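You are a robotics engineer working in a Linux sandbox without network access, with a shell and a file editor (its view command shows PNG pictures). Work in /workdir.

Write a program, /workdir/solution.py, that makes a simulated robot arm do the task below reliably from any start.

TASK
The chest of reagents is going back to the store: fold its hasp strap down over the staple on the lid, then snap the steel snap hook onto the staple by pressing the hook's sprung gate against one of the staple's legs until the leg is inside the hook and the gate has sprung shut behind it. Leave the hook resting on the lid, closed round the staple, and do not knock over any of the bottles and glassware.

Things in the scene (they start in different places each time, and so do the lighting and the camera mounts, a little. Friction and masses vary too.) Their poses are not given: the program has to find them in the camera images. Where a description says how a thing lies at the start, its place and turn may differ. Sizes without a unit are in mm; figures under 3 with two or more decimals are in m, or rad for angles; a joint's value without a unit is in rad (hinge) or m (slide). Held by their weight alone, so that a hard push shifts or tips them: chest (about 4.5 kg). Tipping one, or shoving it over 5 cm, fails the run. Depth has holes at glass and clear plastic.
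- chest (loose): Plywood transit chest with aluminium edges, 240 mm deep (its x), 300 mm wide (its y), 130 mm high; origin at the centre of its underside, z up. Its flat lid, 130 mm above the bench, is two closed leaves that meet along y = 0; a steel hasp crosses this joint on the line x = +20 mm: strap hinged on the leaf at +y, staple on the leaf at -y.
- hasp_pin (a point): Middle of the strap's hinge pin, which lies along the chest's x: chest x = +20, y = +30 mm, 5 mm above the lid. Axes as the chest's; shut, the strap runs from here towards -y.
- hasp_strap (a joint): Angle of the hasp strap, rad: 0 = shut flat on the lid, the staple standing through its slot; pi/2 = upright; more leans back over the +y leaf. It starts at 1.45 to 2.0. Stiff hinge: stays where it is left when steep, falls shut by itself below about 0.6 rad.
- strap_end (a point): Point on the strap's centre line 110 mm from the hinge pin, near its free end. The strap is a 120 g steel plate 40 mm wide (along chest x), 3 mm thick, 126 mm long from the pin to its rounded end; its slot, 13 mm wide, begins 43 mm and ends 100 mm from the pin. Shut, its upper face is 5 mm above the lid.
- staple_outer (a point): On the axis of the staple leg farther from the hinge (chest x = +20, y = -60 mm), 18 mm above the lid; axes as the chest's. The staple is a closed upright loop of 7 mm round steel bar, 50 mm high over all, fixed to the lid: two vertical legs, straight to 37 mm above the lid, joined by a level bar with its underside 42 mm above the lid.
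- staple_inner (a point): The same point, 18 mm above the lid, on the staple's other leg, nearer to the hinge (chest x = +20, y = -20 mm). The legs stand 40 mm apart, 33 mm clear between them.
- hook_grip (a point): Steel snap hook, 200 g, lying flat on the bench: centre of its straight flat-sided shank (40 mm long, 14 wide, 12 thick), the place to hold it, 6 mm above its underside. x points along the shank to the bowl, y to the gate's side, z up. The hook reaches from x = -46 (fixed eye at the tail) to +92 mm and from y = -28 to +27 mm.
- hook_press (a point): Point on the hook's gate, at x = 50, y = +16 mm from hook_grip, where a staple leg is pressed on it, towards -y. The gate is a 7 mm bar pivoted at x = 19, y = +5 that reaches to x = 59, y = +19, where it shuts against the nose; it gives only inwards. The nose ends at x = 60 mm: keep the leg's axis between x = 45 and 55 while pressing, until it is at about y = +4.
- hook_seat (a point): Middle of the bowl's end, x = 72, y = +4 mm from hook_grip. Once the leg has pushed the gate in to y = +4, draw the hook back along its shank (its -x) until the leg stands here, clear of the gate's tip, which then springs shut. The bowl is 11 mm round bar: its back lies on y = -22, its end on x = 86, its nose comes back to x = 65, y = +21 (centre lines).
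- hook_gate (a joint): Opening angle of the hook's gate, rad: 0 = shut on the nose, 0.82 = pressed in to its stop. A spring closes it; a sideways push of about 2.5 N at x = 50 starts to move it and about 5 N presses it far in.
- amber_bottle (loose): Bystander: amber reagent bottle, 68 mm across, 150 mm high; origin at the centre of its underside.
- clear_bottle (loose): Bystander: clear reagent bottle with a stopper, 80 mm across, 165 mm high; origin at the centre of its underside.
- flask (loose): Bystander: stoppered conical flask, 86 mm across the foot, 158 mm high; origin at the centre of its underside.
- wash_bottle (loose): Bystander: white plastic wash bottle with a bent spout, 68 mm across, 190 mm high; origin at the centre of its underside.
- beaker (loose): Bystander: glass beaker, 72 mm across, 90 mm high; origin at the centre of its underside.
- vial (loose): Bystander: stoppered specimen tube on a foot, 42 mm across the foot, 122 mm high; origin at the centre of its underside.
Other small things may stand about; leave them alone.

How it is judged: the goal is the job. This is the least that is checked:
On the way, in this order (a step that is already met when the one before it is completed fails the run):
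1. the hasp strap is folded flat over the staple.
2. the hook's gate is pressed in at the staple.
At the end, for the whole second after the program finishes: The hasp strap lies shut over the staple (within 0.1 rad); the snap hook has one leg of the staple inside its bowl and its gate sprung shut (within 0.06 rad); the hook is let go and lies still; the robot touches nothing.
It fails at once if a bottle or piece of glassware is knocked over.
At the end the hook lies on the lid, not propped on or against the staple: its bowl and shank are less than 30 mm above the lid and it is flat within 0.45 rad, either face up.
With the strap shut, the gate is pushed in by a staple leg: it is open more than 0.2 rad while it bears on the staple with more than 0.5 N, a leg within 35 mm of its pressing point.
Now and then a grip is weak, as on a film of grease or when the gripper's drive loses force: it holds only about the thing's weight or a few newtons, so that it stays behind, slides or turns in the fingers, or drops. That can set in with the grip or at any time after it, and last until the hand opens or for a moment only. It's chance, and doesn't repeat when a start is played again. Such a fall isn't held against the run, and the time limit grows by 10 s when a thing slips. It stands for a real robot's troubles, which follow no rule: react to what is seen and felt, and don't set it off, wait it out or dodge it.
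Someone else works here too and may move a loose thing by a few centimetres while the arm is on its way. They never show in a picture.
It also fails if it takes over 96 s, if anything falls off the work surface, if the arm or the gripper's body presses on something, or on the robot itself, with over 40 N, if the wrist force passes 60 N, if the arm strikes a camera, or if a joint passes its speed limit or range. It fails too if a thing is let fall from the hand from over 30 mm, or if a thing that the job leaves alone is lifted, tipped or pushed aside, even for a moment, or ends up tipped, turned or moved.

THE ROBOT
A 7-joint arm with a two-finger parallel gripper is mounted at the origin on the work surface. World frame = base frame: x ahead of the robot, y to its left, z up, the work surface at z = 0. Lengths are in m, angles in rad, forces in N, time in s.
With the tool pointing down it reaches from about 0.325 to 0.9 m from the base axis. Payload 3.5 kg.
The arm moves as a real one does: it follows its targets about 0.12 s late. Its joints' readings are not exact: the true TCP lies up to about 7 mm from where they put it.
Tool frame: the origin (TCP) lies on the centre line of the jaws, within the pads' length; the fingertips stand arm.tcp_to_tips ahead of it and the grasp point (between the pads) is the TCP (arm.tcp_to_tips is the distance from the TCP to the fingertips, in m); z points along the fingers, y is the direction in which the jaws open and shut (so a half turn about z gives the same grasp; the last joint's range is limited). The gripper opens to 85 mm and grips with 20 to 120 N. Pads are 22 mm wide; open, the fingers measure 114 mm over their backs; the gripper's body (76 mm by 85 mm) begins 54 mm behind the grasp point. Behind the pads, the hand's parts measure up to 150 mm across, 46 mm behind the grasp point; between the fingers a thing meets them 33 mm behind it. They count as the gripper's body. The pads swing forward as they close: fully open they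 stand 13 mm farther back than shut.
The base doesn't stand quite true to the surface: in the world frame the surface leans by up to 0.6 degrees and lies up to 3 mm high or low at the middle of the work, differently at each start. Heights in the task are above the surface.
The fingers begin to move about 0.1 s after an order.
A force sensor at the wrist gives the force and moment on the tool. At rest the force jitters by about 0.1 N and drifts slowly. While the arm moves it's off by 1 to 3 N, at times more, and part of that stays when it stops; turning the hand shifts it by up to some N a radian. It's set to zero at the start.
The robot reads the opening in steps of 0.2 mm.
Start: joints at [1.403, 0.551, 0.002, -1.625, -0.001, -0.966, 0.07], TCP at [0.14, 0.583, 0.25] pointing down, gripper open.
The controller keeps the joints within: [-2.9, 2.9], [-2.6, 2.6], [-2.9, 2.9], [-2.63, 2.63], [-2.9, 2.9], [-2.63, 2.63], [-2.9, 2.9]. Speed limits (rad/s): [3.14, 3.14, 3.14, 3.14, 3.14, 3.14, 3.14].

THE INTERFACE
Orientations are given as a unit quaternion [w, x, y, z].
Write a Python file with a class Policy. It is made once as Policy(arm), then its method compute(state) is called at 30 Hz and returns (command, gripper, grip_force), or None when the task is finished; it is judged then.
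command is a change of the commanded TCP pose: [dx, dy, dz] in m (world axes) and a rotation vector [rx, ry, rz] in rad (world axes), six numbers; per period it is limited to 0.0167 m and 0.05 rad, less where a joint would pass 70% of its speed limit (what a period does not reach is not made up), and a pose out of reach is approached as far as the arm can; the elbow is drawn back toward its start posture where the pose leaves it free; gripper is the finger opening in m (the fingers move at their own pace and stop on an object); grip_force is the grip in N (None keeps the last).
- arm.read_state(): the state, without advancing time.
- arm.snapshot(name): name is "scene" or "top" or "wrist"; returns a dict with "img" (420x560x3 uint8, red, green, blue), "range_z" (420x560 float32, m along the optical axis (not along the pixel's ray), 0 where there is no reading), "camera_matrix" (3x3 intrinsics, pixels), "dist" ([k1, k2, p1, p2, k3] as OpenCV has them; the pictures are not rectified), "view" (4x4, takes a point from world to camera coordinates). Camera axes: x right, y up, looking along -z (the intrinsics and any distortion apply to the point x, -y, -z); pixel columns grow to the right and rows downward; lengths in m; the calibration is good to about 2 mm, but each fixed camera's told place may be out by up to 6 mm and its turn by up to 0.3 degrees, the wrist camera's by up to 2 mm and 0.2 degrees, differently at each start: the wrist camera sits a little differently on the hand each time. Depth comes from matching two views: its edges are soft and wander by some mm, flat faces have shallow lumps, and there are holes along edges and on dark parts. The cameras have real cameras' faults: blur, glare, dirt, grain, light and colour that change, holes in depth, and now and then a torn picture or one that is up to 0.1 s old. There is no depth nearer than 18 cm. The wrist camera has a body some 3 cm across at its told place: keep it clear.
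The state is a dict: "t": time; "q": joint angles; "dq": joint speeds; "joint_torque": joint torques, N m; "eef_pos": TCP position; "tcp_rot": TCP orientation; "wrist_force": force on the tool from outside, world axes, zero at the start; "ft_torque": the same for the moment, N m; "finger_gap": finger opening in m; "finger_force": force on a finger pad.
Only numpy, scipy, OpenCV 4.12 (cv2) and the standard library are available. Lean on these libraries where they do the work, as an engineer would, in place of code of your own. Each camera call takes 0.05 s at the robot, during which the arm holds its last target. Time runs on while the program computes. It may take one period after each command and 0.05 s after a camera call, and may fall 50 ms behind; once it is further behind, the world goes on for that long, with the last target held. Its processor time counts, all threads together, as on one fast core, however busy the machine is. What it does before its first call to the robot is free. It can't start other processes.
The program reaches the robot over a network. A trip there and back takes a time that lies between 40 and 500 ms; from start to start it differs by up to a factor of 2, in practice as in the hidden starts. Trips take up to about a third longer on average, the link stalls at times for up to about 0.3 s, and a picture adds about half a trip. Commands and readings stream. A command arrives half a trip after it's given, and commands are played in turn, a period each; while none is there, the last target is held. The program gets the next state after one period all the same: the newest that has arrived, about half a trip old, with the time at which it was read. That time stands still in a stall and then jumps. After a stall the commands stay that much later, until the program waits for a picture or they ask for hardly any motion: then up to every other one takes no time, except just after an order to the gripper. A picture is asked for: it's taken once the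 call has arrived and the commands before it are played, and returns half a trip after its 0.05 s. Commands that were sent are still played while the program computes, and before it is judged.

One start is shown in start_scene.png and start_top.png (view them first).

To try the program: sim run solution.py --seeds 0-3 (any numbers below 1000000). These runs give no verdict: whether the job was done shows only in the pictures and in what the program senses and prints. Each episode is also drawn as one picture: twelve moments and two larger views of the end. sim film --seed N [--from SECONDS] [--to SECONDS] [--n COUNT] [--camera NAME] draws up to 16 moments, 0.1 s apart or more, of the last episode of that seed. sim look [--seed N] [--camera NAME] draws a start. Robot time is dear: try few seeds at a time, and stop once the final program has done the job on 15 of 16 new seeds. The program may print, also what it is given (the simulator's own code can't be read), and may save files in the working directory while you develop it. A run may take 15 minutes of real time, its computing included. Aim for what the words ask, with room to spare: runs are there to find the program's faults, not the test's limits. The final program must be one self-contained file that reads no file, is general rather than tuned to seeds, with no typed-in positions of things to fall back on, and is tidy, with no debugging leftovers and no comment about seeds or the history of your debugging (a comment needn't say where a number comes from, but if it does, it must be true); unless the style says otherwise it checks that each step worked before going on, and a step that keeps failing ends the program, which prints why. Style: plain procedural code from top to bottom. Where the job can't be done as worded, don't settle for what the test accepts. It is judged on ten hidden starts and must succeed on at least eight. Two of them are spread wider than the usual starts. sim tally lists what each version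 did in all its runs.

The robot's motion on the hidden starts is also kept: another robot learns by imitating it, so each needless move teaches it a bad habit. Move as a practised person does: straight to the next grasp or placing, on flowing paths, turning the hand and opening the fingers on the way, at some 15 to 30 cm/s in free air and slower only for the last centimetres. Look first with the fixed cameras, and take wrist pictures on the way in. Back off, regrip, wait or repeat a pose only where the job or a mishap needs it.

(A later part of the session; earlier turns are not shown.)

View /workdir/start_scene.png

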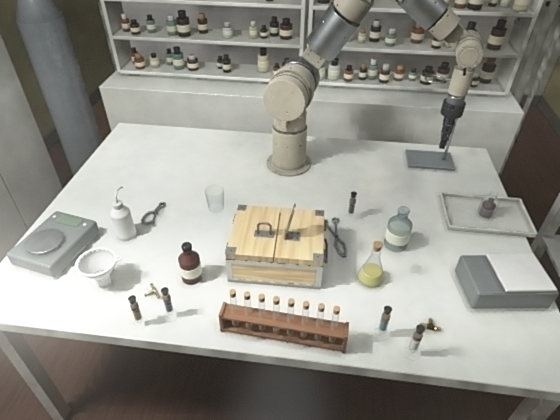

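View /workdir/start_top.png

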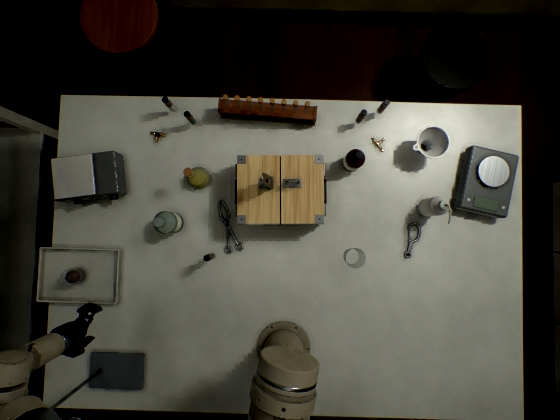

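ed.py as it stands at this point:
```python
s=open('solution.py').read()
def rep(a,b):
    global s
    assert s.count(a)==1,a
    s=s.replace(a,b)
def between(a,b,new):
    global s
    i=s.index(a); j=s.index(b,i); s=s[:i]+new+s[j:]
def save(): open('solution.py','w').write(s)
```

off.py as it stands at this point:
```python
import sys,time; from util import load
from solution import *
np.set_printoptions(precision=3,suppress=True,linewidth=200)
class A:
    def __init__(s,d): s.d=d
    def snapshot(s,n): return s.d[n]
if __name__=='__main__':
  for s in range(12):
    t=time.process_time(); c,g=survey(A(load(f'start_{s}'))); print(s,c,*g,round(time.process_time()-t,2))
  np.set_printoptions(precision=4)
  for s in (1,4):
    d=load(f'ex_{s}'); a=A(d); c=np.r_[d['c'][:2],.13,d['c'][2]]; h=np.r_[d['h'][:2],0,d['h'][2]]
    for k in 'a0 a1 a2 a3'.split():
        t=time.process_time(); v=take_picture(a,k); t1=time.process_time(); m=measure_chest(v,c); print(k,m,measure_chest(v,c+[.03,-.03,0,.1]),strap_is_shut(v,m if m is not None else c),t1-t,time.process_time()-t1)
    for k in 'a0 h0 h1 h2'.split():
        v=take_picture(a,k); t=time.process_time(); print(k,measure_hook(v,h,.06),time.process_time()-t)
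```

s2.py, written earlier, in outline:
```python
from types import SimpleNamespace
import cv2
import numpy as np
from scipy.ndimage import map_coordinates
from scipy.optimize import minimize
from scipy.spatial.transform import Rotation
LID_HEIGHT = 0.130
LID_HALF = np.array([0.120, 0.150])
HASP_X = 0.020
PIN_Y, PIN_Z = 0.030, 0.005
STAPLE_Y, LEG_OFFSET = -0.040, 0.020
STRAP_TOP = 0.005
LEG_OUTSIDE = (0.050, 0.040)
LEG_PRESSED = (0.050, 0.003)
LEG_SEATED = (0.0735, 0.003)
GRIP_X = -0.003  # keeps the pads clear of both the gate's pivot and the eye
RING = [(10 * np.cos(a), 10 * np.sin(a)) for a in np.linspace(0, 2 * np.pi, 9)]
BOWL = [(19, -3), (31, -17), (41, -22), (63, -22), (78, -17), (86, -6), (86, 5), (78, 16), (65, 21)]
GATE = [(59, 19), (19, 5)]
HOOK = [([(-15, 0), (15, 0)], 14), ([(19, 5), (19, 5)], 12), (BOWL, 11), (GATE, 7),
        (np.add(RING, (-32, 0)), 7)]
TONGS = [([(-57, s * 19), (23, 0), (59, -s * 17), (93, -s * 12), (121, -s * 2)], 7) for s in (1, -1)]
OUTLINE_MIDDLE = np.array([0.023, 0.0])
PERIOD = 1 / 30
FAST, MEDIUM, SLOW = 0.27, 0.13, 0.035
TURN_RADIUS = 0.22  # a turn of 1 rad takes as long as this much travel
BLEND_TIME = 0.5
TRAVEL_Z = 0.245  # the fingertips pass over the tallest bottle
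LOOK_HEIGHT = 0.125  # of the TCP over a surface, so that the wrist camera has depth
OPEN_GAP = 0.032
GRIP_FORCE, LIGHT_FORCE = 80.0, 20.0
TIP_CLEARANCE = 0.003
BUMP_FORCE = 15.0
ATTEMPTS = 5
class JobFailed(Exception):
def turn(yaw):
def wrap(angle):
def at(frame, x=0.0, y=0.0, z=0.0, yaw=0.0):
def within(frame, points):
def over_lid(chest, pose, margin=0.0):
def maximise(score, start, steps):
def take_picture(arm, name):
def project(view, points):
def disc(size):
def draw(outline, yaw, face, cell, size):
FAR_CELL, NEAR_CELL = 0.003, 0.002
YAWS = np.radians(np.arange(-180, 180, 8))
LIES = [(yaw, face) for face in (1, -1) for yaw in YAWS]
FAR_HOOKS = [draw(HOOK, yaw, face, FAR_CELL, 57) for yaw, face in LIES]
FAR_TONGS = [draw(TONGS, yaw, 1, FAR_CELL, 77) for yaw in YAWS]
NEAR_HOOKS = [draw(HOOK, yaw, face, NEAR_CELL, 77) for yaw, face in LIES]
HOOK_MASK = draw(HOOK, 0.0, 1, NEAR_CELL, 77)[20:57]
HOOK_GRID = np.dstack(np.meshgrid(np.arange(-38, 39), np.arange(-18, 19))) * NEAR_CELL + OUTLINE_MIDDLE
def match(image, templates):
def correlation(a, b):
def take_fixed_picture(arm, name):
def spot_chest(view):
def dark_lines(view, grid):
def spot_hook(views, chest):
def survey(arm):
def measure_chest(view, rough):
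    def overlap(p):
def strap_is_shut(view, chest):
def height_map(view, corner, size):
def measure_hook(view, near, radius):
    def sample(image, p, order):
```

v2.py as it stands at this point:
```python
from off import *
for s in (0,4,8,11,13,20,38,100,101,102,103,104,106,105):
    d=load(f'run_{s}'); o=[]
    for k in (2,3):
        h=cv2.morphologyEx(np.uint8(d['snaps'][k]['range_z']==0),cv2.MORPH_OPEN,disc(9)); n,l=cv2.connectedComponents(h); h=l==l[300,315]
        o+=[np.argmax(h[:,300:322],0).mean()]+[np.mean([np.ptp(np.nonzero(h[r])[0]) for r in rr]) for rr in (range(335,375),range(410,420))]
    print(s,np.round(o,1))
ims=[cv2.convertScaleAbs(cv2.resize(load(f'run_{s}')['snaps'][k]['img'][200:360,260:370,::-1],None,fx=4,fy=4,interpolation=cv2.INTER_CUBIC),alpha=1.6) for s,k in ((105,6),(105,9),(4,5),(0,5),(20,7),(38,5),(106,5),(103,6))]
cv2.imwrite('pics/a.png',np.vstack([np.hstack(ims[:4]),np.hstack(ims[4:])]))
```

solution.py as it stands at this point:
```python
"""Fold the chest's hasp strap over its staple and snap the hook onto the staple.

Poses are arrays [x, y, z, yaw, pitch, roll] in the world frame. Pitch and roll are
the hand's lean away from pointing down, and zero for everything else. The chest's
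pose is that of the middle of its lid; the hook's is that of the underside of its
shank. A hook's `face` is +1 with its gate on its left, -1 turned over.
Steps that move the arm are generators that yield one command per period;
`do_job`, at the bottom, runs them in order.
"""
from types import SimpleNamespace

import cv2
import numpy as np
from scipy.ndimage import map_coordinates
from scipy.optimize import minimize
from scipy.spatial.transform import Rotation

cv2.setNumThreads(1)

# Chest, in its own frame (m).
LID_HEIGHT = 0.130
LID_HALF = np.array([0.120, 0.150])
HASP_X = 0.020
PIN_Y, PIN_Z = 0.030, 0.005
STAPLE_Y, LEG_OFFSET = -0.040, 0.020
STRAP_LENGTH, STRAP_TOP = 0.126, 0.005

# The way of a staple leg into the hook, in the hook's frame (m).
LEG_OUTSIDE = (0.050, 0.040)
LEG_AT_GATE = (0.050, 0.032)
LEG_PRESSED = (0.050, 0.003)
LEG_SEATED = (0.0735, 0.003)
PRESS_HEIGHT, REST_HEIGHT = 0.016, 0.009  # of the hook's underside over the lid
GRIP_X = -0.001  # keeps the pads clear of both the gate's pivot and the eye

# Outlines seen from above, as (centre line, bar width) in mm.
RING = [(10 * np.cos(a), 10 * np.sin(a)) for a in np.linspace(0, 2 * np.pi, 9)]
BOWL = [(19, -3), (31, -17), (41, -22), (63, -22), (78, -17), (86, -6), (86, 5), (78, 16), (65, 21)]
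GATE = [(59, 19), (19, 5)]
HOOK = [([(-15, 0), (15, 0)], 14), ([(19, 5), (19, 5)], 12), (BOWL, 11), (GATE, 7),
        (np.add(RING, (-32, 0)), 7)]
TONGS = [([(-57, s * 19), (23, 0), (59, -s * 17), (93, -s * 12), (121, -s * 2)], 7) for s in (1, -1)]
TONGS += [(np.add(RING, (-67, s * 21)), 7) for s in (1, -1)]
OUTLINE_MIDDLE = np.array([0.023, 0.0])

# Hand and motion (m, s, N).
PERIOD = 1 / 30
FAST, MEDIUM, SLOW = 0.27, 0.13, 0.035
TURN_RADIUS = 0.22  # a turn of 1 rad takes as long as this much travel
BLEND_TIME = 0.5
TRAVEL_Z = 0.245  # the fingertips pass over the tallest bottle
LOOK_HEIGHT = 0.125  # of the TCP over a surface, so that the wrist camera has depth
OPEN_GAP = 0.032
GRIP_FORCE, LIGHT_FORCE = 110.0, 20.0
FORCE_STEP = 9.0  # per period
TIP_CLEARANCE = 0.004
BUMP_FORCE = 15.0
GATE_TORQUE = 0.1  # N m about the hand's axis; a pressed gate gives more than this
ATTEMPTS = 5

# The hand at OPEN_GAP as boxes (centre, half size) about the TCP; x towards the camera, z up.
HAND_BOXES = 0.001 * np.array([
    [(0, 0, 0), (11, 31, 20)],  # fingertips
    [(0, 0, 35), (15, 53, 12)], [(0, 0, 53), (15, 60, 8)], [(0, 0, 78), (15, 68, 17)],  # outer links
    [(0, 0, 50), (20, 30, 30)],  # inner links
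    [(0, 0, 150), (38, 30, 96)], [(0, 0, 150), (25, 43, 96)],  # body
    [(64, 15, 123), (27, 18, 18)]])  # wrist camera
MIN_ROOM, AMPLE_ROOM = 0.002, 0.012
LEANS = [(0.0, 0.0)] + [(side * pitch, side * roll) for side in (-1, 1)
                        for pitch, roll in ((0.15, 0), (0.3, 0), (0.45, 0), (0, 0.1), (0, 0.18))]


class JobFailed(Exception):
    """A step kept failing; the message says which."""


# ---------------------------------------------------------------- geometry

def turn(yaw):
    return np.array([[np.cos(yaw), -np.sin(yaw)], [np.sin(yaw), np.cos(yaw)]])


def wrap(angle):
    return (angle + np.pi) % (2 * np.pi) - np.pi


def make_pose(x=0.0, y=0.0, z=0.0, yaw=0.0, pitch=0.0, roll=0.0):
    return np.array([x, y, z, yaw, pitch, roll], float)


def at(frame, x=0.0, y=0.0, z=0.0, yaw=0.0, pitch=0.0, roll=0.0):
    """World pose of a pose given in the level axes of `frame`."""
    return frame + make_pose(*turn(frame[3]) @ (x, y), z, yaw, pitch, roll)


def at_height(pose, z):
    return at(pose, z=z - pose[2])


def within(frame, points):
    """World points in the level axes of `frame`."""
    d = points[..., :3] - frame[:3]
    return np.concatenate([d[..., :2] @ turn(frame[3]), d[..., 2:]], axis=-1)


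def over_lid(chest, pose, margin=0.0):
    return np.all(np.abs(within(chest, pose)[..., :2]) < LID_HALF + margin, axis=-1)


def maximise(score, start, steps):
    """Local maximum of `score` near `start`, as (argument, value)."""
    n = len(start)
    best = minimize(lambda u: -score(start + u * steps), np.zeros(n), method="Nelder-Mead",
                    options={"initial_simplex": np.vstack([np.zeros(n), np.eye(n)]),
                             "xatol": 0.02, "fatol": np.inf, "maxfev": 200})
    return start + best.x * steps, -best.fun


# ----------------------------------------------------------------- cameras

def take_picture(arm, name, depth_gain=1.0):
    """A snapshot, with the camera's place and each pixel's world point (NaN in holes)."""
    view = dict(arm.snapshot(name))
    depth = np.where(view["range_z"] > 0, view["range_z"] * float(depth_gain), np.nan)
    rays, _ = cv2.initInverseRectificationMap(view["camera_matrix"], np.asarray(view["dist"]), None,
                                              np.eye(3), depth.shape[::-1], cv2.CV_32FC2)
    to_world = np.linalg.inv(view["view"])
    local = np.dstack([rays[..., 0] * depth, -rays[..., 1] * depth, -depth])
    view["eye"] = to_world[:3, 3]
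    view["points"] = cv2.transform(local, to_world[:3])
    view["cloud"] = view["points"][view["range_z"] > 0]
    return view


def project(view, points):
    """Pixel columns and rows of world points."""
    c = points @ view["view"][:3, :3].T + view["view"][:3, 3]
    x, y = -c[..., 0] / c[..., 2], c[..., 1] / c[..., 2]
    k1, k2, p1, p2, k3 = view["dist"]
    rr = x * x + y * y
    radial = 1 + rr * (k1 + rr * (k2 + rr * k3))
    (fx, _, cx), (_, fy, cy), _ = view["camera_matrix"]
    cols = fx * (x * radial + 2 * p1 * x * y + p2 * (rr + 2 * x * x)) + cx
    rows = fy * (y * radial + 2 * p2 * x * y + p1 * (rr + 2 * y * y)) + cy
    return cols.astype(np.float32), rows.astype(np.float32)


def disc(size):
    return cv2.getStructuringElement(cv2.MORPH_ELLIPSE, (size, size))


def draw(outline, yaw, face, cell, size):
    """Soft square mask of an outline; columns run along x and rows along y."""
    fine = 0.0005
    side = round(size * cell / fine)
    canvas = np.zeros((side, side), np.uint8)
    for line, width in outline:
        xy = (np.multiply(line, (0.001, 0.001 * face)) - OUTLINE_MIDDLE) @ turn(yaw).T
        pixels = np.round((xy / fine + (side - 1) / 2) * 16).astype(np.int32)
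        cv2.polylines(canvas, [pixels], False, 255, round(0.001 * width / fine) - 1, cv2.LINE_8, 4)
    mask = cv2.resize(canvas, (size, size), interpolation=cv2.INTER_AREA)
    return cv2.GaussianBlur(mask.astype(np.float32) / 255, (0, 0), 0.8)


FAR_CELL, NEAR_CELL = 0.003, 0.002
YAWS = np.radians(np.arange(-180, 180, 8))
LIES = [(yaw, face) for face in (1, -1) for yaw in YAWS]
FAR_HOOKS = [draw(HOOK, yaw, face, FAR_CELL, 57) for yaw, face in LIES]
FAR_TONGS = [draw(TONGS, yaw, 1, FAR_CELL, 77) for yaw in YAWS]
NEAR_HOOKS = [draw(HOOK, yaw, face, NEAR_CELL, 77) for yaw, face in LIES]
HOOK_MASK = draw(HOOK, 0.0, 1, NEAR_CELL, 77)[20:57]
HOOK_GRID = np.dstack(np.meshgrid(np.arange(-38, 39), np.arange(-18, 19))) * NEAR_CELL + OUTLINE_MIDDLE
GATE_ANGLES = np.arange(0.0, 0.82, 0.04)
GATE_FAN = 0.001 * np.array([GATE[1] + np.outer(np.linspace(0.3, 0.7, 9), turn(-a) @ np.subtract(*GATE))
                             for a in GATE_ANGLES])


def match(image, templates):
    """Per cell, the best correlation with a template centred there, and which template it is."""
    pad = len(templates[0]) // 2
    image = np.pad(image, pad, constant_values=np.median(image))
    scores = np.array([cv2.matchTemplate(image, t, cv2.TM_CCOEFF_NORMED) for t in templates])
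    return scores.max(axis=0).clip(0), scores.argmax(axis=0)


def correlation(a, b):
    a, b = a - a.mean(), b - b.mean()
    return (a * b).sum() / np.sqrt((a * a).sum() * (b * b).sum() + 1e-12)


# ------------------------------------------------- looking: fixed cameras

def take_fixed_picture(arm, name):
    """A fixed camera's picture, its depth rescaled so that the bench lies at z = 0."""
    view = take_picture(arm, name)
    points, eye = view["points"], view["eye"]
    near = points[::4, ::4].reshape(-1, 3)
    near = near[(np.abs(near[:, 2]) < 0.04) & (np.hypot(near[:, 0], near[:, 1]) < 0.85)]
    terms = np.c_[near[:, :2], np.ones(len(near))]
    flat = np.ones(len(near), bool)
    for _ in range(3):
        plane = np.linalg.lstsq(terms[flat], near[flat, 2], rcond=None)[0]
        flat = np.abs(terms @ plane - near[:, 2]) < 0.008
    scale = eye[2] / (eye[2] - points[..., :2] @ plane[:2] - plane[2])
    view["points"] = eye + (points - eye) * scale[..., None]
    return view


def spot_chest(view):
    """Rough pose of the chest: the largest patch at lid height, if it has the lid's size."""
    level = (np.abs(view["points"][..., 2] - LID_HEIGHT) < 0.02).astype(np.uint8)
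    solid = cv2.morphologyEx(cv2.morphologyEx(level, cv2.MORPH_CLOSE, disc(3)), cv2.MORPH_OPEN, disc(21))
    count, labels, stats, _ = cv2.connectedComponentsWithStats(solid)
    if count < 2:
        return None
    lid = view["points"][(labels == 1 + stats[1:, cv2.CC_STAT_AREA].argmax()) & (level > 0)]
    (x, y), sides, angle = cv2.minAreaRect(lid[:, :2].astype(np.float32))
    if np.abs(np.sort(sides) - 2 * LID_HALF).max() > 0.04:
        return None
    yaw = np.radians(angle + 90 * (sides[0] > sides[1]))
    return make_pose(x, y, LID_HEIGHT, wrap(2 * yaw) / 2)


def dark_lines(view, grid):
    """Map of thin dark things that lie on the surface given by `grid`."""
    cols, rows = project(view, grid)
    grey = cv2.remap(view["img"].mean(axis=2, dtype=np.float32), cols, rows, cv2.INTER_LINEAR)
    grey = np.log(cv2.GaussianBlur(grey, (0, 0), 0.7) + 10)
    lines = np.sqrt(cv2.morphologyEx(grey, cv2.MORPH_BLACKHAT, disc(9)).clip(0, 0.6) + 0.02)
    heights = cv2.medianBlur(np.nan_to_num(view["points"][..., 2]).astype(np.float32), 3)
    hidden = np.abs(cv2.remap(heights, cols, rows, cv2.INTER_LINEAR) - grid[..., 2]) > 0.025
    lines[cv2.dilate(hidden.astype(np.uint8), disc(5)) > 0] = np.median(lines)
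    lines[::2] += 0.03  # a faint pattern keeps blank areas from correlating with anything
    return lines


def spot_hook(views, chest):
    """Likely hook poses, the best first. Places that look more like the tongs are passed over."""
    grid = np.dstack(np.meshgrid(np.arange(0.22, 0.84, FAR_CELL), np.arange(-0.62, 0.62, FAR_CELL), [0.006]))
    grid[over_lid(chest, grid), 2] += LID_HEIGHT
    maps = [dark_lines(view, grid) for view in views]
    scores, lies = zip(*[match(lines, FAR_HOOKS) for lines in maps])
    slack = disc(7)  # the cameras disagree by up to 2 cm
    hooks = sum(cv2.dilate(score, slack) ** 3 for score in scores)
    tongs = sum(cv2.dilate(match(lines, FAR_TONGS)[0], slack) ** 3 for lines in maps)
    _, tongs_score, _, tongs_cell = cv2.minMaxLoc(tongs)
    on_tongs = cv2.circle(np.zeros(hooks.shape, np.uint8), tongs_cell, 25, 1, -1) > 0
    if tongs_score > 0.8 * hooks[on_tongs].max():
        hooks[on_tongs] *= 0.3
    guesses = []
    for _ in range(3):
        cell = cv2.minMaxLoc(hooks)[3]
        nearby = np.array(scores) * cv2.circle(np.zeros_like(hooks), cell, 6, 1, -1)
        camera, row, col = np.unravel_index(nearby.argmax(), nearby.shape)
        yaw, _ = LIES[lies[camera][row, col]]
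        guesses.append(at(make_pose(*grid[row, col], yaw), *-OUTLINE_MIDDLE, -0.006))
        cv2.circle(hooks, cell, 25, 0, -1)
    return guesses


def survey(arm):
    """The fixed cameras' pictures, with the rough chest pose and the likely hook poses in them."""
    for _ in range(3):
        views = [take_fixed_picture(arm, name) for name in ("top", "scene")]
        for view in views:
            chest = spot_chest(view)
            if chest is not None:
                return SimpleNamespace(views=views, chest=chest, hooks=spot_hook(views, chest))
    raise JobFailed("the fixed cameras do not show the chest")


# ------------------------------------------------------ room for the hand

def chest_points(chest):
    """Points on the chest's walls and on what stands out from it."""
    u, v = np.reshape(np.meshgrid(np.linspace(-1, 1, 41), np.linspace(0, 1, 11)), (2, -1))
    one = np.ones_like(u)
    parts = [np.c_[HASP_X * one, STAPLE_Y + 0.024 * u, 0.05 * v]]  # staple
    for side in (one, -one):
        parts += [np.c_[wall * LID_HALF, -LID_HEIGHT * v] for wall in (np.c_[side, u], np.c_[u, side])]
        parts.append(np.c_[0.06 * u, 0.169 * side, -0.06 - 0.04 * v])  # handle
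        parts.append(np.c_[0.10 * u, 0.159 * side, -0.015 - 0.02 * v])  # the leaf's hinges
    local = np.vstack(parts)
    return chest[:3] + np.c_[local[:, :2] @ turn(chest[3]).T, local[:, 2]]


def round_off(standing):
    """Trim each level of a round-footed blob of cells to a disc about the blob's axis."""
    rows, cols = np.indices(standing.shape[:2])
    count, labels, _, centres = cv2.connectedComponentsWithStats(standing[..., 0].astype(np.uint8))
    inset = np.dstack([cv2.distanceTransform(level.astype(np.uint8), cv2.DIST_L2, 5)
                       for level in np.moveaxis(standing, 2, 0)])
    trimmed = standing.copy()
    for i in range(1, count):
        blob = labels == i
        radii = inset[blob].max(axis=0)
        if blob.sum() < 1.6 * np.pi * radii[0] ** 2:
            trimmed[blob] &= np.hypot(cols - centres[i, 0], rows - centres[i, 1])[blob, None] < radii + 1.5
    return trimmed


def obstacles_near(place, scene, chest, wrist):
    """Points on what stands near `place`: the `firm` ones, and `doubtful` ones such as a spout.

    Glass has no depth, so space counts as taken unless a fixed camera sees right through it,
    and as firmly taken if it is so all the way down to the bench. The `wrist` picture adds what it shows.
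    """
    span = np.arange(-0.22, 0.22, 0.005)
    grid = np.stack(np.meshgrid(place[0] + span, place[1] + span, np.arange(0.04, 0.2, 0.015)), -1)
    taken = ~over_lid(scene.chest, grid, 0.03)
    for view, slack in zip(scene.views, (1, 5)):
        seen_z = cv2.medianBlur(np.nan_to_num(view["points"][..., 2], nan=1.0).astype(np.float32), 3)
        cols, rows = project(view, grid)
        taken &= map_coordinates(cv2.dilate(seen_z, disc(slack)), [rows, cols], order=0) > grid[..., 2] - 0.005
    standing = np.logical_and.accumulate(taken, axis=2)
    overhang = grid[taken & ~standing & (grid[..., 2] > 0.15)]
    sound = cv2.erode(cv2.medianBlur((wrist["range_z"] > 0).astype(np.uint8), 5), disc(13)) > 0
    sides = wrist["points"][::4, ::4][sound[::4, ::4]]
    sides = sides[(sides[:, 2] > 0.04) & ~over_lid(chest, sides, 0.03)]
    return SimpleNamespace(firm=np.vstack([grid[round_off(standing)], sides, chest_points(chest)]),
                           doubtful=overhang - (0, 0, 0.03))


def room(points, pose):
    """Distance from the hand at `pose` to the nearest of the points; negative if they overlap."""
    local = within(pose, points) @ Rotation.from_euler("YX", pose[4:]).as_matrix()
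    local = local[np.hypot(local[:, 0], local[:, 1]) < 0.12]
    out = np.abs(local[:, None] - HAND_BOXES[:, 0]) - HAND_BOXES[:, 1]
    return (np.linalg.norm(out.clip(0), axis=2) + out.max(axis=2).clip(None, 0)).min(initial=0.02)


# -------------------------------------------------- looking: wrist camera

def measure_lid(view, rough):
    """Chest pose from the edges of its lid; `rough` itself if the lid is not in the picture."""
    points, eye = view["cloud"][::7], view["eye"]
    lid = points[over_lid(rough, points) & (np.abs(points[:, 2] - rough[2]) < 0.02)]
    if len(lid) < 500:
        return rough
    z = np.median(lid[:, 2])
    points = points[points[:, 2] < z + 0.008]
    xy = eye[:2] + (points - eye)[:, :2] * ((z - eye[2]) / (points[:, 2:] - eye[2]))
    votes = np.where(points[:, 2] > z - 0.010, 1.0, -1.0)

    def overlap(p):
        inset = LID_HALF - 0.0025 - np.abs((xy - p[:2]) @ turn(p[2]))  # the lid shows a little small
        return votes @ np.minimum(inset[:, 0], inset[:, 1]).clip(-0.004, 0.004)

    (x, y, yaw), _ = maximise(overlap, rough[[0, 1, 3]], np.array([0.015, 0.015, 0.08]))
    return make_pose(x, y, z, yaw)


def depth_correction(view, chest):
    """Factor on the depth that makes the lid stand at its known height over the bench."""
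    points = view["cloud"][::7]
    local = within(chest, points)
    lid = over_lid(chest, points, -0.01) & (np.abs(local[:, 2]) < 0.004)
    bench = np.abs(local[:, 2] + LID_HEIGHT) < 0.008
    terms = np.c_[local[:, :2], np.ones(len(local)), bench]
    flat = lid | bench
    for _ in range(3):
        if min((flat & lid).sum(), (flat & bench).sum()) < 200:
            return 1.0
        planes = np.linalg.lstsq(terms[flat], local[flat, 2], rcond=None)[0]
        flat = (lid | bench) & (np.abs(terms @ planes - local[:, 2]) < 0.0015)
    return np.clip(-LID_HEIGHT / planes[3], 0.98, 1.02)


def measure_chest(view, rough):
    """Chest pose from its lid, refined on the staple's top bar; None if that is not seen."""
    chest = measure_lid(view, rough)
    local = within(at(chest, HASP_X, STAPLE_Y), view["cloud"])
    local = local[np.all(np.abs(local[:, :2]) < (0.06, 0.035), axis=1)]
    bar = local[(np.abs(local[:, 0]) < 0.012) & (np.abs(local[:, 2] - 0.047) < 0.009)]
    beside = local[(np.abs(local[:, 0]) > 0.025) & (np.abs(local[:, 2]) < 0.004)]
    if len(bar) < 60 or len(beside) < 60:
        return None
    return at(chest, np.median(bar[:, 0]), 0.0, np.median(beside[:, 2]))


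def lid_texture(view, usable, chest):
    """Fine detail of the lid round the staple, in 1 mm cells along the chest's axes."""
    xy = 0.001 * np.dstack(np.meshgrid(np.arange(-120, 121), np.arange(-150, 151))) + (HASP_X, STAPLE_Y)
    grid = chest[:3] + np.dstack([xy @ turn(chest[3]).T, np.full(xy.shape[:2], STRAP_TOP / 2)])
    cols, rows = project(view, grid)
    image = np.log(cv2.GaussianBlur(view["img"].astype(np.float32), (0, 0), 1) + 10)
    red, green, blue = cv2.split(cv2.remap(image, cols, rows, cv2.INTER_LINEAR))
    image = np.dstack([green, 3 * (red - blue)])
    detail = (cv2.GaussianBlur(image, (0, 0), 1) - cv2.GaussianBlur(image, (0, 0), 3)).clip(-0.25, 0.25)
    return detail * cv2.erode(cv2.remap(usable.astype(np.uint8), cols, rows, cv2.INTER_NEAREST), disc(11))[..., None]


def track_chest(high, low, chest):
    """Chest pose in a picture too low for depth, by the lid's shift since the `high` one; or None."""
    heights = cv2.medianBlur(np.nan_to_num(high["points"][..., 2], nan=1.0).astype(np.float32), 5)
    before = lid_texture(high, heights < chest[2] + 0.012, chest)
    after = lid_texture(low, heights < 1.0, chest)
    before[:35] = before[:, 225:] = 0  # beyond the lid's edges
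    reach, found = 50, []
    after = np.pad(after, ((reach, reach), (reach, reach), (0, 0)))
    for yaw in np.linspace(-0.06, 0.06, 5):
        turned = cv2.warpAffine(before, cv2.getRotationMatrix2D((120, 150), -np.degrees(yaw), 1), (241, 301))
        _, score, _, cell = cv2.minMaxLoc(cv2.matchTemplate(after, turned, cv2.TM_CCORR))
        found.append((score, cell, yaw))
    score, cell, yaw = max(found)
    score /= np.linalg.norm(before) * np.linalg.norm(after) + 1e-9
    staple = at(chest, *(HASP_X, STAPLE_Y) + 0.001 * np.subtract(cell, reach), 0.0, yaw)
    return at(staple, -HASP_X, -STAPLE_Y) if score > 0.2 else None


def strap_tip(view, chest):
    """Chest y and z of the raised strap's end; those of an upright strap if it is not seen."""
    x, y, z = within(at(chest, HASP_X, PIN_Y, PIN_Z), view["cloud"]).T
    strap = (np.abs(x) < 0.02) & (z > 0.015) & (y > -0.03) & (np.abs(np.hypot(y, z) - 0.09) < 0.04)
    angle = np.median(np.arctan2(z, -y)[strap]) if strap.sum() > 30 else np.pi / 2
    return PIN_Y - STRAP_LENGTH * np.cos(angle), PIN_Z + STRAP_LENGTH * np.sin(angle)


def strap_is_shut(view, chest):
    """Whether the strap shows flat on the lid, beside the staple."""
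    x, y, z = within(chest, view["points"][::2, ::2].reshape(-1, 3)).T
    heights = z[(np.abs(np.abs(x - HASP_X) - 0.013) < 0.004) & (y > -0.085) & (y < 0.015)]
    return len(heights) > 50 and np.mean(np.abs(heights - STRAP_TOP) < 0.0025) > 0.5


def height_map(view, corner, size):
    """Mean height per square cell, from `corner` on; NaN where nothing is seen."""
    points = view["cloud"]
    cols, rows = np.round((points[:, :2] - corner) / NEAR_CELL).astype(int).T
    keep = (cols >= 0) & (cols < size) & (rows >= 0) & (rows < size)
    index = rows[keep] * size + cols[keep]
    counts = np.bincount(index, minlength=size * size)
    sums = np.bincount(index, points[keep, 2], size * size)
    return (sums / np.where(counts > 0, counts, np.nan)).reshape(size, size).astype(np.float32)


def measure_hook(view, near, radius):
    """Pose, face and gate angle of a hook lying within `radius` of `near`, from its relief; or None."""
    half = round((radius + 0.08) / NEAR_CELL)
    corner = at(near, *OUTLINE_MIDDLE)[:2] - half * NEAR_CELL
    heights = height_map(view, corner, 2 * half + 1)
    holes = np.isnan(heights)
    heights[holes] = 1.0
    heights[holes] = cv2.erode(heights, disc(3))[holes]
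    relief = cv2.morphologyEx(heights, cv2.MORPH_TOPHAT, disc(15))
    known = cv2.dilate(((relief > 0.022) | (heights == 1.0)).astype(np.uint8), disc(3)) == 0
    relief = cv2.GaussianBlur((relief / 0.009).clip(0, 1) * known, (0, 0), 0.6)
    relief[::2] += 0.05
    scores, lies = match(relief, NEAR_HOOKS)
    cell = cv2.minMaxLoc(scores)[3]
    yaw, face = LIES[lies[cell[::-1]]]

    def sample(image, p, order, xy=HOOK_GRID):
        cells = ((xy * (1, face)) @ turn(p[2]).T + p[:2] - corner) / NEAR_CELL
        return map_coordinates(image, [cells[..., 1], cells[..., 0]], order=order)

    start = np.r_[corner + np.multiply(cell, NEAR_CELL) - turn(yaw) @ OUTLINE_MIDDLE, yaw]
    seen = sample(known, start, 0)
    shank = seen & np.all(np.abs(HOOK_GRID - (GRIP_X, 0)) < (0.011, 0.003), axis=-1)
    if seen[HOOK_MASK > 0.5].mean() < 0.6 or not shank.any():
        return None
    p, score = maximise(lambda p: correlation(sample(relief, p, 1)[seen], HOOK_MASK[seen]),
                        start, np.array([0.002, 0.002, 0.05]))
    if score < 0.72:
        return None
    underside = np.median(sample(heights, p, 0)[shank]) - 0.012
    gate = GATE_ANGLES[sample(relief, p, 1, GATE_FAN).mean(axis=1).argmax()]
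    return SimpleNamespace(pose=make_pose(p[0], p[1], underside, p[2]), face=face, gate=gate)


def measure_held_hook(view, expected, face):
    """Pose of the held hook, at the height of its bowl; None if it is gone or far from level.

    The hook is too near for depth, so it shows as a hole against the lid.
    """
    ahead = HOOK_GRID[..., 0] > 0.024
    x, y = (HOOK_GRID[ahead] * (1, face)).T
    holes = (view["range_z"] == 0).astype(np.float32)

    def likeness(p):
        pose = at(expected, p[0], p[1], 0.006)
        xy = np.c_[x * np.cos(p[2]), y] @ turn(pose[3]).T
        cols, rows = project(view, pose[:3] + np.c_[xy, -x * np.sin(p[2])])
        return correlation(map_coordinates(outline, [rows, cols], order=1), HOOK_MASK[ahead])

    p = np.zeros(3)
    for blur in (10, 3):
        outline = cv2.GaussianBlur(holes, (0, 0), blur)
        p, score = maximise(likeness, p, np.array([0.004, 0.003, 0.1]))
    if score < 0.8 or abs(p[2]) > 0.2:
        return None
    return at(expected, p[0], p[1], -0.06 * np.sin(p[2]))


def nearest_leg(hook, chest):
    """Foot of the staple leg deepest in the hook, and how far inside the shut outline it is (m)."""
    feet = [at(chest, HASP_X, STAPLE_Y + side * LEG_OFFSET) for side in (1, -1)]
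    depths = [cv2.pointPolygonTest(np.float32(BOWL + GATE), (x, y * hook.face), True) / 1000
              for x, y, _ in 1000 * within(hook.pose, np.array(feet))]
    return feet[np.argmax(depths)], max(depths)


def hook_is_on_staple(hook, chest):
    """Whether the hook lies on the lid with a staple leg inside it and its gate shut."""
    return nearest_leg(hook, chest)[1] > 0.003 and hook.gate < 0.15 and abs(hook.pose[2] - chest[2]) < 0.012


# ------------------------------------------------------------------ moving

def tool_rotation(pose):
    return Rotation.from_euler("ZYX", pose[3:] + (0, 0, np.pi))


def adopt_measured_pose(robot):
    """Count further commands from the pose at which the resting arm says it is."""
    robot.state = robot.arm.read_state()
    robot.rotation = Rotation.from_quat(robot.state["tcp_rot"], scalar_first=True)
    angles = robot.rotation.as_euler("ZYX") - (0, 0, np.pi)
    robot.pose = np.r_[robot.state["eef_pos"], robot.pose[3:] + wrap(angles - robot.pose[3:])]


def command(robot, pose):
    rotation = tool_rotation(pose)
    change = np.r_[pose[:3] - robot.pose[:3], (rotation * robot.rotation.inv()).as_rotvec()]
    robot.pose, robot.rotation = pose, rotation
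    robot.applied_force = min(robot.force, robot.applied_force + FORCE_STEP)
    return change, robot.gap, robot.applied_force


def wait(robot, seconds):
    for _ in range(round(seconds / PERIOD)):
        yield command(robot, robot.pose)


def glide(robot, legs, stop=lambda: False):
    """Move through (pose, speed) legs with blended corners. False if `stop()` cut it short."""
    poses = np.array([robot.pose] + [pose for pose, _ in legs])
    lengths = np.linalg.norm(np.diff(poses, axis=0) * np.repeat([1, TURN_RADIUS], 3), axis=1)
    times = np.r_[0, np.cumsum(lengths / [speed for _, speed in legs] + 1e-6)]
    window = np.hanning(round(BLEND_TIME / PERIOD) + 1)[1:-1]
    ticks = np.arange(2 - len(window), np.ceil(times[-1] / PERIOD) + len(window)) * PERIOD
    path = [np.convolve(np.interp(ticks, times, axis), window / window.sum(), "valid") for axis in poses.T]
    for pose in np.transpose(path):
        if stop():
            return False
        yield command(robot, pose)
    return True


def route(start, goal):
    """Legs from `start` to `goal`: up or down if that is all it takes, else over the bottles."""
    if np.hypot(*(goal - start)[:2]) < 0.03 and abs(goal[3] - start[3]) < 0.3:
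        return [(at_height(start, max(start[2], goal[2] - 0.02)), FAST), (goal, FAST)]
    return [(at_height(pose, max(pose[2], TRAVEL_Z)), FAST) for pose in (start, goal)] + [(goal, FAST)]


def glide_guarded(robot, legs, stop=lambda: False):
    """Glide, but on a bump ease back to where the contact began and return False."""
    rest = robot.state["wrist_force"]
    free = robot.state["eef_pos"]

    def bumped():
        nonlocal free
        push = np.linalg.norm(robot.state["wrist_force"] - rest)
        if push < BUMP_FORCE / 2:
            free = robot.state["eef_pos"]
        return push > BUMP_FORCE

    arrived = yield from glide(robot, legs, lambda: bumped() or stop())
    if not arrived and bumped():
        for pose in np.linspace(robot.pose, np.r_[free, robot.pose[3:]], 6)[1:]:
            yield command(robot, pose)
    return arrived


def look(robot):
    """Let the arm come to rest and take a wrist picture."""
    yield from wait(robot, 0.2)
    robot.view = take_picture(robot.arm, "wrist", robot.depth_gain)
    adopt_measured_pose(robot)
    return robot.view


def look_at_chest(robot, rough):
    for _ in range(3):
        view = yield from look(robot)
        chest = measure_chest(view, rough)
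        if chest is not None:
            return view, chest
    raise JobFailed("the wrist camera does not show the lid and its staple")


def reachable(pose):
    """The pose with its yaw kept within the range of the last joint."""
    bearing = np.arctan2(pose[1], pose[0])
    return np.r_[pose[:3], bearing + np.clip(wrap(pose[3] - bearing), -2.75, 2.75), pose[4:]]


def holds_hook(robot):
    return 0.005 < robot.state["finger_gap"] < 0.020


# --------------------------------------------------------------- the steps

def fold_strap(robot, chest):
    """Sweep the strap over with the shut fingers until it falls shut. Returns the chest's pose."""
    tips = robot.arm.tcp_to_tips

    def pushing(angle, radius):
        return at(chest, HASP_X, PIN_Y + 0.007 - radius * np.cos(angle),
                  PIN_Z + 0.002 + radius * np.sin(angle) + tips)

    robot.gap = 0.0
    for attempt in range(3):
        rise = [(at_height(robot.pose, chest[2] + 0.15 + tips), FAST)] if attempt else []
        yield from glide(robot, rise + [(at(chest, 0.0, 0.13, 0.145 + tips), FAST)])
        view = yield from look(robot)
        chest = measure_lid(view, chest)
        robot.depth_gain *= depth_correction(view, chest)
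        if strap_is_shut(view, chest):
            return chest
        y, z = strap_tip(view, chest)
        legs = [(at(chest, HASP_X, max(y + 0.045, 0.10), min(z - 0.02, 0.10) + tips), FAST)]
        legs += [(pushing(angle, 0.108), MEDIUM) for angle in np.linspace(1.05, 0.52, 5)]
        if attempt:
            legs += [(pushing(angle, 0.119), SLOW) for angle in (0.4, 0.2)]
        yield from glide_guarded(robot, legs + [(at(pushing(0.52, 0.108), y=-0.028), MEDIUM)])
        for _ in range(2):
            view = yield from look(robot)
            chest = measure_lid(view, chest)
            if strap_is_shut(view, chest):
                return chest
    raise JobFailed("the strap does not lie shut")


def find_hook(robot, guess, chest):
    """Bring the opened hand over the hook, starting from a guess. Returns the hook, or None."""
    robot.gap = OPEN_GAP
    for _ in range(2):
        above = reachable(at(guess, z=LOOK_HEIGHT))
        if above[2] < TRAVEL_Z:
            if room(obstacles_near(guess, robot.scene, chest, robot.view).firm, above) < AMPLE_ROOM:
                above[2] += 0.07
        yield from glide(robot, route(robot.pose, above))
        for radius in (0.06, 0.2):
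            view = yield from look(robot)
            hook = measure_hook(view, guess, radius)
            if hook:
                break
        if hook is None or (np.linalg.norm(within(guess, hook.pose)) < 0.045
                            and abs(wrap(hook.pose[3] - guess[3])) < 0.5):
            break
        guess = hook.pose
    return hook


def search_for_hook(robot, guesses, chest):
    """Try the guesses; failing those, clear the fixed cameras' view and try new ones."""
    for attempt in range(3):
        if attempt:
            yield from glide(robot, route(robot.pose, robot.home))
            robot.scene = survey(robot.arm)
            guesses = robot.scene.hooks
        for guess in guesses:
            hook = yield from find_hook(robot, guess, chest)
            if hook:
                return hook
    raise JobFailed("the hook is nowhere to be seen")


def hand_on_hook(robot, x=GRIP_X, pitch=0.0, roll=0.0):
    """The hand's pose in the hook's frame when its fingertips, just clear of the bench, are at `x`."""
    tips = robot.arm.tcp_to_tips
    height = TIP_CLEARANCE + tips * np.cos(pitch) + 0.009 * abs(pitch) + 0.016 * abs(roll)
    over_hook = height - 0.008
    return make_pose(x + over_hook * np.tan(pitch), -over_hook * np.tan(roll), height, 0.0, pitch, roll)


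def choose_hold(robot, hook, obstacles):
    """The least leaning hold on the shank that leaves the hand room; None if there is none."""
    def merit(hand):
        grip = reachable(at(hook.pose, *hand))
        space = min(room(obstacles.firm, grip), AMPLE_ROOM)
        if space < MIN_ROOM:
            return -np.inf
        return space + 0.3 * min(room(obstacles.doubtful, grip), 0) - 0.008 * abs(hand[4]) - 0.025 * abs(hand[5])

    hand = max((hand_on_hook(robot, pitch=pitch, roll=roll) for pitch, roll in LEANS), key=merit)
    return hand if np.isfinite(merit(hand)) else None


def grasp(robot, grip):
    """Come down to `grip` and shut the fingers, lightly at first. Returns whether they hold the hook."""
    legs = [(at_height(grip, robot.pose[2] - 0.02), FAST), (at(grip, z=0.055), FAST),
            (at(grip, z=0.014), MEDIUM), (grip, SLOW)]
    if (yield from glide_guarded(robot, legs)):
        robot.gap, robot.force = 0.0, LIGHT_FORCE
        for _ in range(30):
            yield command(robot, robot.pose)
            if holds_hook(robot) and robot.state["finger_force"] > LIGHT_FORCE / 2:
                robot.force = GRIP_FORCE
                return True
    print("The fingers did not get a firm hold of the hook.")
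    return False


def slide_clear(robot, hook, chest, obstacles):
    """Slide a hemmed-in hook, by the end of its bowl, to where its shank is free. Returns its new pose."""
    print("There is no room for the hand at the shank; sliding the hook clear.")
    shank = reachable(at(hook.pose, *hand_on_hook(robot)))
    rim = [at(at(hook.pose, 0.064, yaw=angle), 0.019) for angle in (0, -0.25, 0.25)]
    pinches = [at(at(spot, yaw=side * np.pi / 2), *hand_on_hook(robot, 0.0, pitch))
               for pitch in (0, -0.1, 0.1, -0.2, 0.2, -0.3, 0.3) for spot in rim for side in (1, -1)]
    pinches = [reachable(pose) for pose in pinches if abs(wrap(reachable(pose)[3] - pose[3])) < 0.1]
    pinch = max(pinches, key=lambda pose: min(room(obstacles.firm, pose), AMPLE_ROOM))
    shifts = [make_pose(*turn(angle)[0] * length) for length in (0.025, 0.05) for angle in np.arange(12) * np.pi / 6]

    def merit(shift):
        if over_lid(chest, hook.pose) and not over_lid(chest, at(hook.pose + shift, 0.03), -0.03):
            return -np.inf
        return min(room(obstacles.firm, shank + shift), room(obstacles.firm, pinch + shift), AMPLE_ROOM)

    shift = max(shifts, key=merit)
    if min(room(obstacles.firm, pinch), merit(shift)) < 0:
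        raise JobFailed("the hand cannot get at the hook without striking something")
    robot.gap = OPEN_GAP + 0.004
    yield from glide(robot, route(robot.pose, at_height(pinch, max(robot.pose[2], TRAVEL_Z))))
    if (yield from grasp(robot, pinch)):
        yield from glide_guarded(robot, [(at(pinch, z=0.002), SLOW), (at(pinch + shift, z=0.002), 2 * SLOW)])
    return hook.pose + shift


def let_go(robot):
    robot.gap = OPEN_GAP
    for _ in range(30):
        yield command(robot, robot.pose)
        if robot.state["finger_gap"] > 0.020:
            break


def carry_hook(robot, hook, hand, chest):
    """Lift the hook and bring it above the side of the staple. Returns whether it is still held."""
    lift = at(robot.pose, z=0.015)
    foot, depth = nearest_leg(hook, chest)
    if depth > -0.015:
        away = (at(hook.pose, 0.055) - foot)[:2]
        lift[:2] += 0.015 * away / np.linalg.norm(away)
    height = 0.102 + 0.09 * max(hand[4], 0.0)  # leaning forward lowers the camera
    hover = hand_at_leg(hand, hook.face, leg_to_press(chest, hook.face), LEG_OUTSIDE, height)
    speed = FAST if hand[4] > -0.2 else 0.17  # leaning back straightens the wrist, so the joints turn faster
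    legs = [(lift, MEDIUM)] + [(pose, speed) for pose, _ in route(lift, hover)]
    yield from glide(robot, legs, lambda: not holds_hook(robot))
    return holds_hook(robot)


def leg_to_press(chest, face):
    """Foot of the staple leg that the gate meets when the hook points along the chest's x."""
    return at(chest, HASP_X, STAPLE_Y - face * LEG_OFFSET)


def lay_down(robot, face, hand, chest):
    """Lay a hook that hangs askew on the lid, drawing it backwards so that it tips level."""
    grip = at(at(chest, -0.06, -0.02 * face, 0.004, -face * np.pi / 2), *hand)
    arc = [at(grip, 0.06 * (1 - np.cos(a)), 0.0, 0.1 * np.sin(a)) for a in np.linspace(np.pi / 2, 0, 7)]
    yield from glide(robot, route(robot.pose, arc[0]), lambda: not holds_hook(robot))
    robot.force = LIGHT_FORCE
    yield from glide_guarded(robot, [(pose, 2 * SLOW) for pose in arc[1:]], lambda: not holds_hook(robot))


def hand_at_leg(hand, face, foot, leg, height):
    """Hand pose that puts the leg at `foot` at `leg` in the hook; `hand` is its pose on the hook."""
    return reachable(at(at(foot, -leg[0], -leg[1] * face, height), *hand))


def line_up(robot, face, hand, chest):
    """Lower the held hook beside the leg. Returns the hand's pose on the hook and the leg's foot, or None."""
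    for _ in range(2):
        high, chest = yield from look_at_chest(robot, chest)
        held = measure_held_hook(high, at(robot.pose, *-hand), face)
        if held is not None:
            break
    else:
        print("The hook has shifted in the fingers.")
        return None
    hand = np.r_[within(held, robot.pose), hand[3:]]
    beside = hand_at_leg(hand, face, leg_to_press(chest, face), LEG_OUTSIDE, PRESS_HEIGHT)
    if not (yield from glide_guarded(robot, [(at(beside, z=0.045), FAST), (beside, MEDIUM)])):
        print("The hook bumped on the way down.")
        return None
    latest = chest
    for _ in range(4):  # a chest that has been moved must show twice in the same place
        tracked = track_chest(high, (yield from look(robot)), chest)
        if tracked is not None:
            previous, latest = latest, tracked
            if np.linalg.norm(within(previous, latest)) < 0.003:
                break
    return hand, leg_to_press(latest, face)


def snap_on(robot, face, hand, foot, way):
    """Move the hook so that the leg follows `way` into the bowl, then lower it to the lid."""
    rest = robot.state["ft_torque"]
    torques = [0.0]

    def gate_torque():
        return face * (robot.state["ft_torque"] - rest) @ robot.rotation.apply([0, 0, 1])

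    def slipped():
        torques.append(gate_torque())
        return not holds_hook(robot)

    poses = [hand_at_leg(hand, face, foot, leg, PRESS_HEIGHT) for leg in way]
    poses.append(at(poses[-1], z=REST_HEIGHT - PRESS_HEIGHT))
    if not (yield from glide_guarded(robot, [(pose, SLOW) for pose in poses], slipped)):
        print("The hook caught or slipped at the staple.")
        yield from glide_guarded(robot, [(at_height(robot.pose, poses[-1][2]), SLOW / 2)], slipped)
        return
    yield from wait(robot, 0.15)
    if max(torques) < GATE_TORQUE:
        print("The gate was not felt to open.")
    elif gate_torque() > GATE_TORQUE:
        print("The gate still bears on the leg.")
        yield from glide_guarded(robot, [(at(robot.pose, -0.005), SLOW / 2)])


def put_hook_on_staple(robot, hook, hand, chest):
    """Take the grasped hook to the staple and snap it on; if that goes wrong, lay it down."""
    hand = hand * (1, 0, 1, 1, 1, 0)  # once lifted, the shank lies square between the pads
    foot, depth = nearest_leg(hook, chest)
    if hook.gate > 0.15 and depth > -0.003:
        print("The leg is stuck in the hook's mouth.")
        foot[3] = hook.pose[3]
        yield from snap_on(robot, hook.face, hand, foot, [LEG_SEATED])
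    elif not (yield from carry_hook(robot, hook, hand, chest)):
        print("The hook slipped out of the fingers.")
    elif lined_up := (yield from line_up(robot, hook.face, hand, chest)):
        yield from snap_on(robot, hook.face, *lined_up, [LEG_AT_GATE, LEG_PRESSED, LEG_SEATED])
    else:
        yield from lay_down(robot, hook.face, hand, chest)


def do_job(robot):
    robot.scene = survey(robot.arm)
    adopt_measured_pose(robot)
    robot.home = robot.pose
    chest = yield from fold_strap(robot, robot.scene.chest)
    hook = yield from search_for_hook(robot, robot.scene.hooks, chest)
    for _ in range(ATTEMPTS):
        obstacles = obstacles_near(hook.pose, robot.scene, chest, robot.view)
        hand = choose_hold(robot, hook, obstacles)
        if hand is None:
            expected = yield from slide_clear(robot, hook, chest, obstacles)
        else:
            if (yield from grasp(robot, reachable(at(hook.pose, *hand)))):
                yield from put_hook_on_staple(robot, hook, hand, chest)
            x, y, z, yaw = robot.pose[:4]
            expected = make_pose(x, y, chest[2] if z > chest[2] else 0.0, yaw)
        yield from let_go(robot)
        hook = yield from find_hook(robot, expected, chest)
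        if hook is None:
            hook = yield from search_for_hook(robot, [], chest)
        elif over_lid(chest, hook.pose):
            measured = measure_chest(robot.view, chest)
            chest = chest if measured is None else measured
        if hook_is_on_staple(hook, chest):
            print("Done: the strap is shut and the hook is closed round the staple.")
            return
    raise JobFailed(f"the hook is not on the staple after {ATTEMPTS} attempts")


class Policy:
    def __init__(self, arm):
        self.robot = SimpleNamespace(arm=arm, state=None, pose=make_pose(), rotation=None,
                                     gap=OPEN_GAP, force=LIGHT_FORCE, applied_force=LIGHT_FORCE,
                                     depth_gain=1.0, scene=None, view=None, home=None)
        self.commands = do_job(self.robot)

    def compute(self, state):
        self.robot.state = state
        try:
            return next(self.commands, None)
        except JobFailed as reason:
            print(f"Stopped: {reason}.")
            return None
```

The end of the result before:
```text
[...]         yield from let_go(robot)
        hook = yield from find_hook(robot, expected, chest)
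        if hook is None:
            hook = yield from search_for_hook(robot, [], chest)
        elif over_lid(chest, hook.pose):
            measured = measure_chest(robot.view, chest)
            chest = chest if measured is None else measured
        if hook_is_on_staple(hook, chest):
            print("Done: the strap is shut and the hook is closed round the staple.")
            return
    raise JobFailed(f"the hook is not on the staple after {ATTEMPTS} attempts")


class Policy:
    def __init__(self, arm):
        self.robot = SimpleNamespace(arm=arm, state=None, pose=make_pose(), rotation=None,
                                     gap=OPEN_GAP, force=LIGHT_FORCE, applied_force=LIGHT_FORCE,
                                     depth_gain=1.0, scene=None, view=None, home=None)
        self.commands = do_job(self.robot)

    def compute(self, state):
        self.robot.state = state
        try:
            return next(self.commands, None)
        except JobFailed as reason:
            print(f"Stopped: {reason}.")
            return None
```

```bash
cd /workdir; python3 - <<'E'
from ed import *
between("def strap_is_shut","def height_map",'''def strap_is_shut(view, chest):
    """Whether the strap shows flat on the lid, either side of the staple."""
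    x, y, z = within(at(chest, HASP_X), view["cloud"][::3]).T
    along = (y > -0.085) & (y < 0.015)
    strap = z[along & (np.abs(np.abs(x) - 0.013) < 0.004)]
    lid = z[along & (np.abs(np.abs(x) - 0.035) < 0.008)]
    if min(len(strap), len(lid)) < 50:
        return False
    return np.mean(np.abs(strap - np.median(lid) - STRAP_TOP) < 0.002) > 0.5


''')
rep("    shifts = [make_pose(*turn(angle)[0] * length) for length in (0.025, 0.05) for angle in np.arange(12) * np.pi / 6]","    shifts = [make_pose(length * np.cos(angle), length * np.sin(angle))\n              for length in (0.025, 0.05) for angle in np.arange(12) * np.pi / 6]")
rep("        taken &= map_coordinates(cv2.dilate(seen_z, disc(slack)), [rows, cols], order=0) > grid[..., 2] - 0.005","        seen_z = map_coordinates(cv2.dilate(seen_z, disc(slack)), [rows, cols], order=0)\n        taken &= seen_z > grid[..., 2] - 0.005")
save()
E
sed 's/STRAP_TOP) < 0.002) > 0.5/STRAP_TOP) < 0.002)/' solution.py > s2.py; cat > v2.py <<'E'
from off import *
import s2,glob
for f in sorted(glob.glob('data/run_*')):
    d=load(f[5:-4]); a=A(d['snaps']); c0=spot_chest(take_fixed_picture(a,0)); v2=take_picture(a,2); v3=take_picture(a,3); c2=measure_lid(v2,c0); c3=measure_lid(v3,c2); print(f[9:-4],'%.2f %.2f'%(s2.strap_is_shut(v2,c2),s2.strap_is_shut(v3,c3)),end=' | ')
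E
python3 v2.py; echo; sim run solution.py --seeds 200-207
```

```text
0 0.06 0.96 | 100 0.06 0.94 | 101 0.04 0.95 | 102 0.08 0.93 | 103 0.03 0.95 | 104 0.04 0.94 | 105 0.07 0.95 | 106 0.06 0.92 | 107 0.06 0.94 | 108 0.05 0.93 | 109 0.06 0.94 | 11 0.05 0.93 | 110 0.08 0.94 | 111 0.06 0.94 | 112 0.03 0.94 | 13 0.07 0.03 | 20 0.06 0.94 | 38 0.04 0.96 | 4 0.04 0.95 | 8 0.06 0.93 | 
seed 200: ran (20.93 s, 0.91 s of it while the program computed)
  peaks (forces smoothed over 0.04 s; joint_speed as a share of its limit): {'wrist_N': 7.73, 'joint_speed': 0.19}
  printed:
    Done: the strap is shut and the hook is closed round the staple.
seed 201: ran (37.27 s, 1.13 s of it while the program computed)
  peaks (forces smoothed over 0.04 s; joint_speed as a share of its limit): {'wrist_N': 6.37, 'joint_speed': 0.36}
  printed:
    There is no room for the hand at the shank; sliding the hook clear.
    The hook slipped out of the fingers.
    Done: the strap is shut and the hook is closed round the staple.
seed 202: ran (21.55 s, 0.95 s of it while the program computed)
  peaks (forces smoothed over 0.04 s; joint_speed as a share of its limit): {'wrist_N': 6.67, 'joint_speed': 0.24}
  printed:
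    Done: the strap is shut and the hook is closed round the staple.
seed 203: ran (24.2 s, 0.98 s of it while the program computed)
  peaks (forces smoothed over 0.04 s; joint_speed as a share of its limit): {'wrist_N': 13.97, 'joint_speed': 0.26}; upsets: ['chest was moved 23 mm at 16.8 s']
  printed:
    Done: the strap is shut and the hook is closed round the staple.
seed 204: ran (21.74 s, 0.84 s of it while the program computed)
  peaks (forces smoothed over 0.04 s; joint_speed as a share of its limit): {'wrist_N': 6.6, 'joint_speed': 0.22}
  printed:
    Done: the strap is shut and the hook is closed round the staple.
seed 205: ran (30.84 s, 1.12 s of it while the program computed)
  peaks (forces smoothed over 0.04 s; joint_speed as a share of its limit): {'wrist_N': 5.78, 'joint_speed': 0.34}; upsets: ['chest was moved 21 mm at 7.1 s']
  printed:
    There is no room for the hand at the shank; sliding the hook clear.
    Done: the strap is shut and the hook is closed round the staple.
seed 206: ran (25.27 s, 1.03 s of it while the program computed)
  peaks (forces smoothed over 0.04 s; joint_speed as a share of its limit): {'wrist_N': 5.56, 'joint_speed': 0.18}; upsets: ['chest was moved 22 mm at 18.1 s']
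  printed:
    Done: the strap is shut and the hook is closed round the staple.
seed 207: ran (22.55 s, 0.93 s of it while the program computed)
  peaks (forces smoothed over 0.04 s; joint_speed as a share of its limit): {'wrist_N': 7.09, 'joint_speed': 0.21}; upsets: ['chest was moved 16 mm at 5.2 s']
  printed:
    Done: the strap is shut and the hook is closed round the staple.
seed 200 drawn, picture: /workdir/pics/film_51_200.png
seed 201 drawn, picture: /workdir/pics/film_51_201.png
seed 202 drawn, picture: /workdir/pics/film_51_202.png
seed 203 drawn, picture: /workdir/pics/film_51_203.png
seed 204 drawn, picture: /workdir/pics/film_51_204.png
seed 205 drawn, picture: /workdir/pics/film_51_205.png
seed 206 drawn, picture: /workdir/pics/film_51_206.png
seed 207 drawn, picture: /workdir/pics/film_51_207.png
8 run
```

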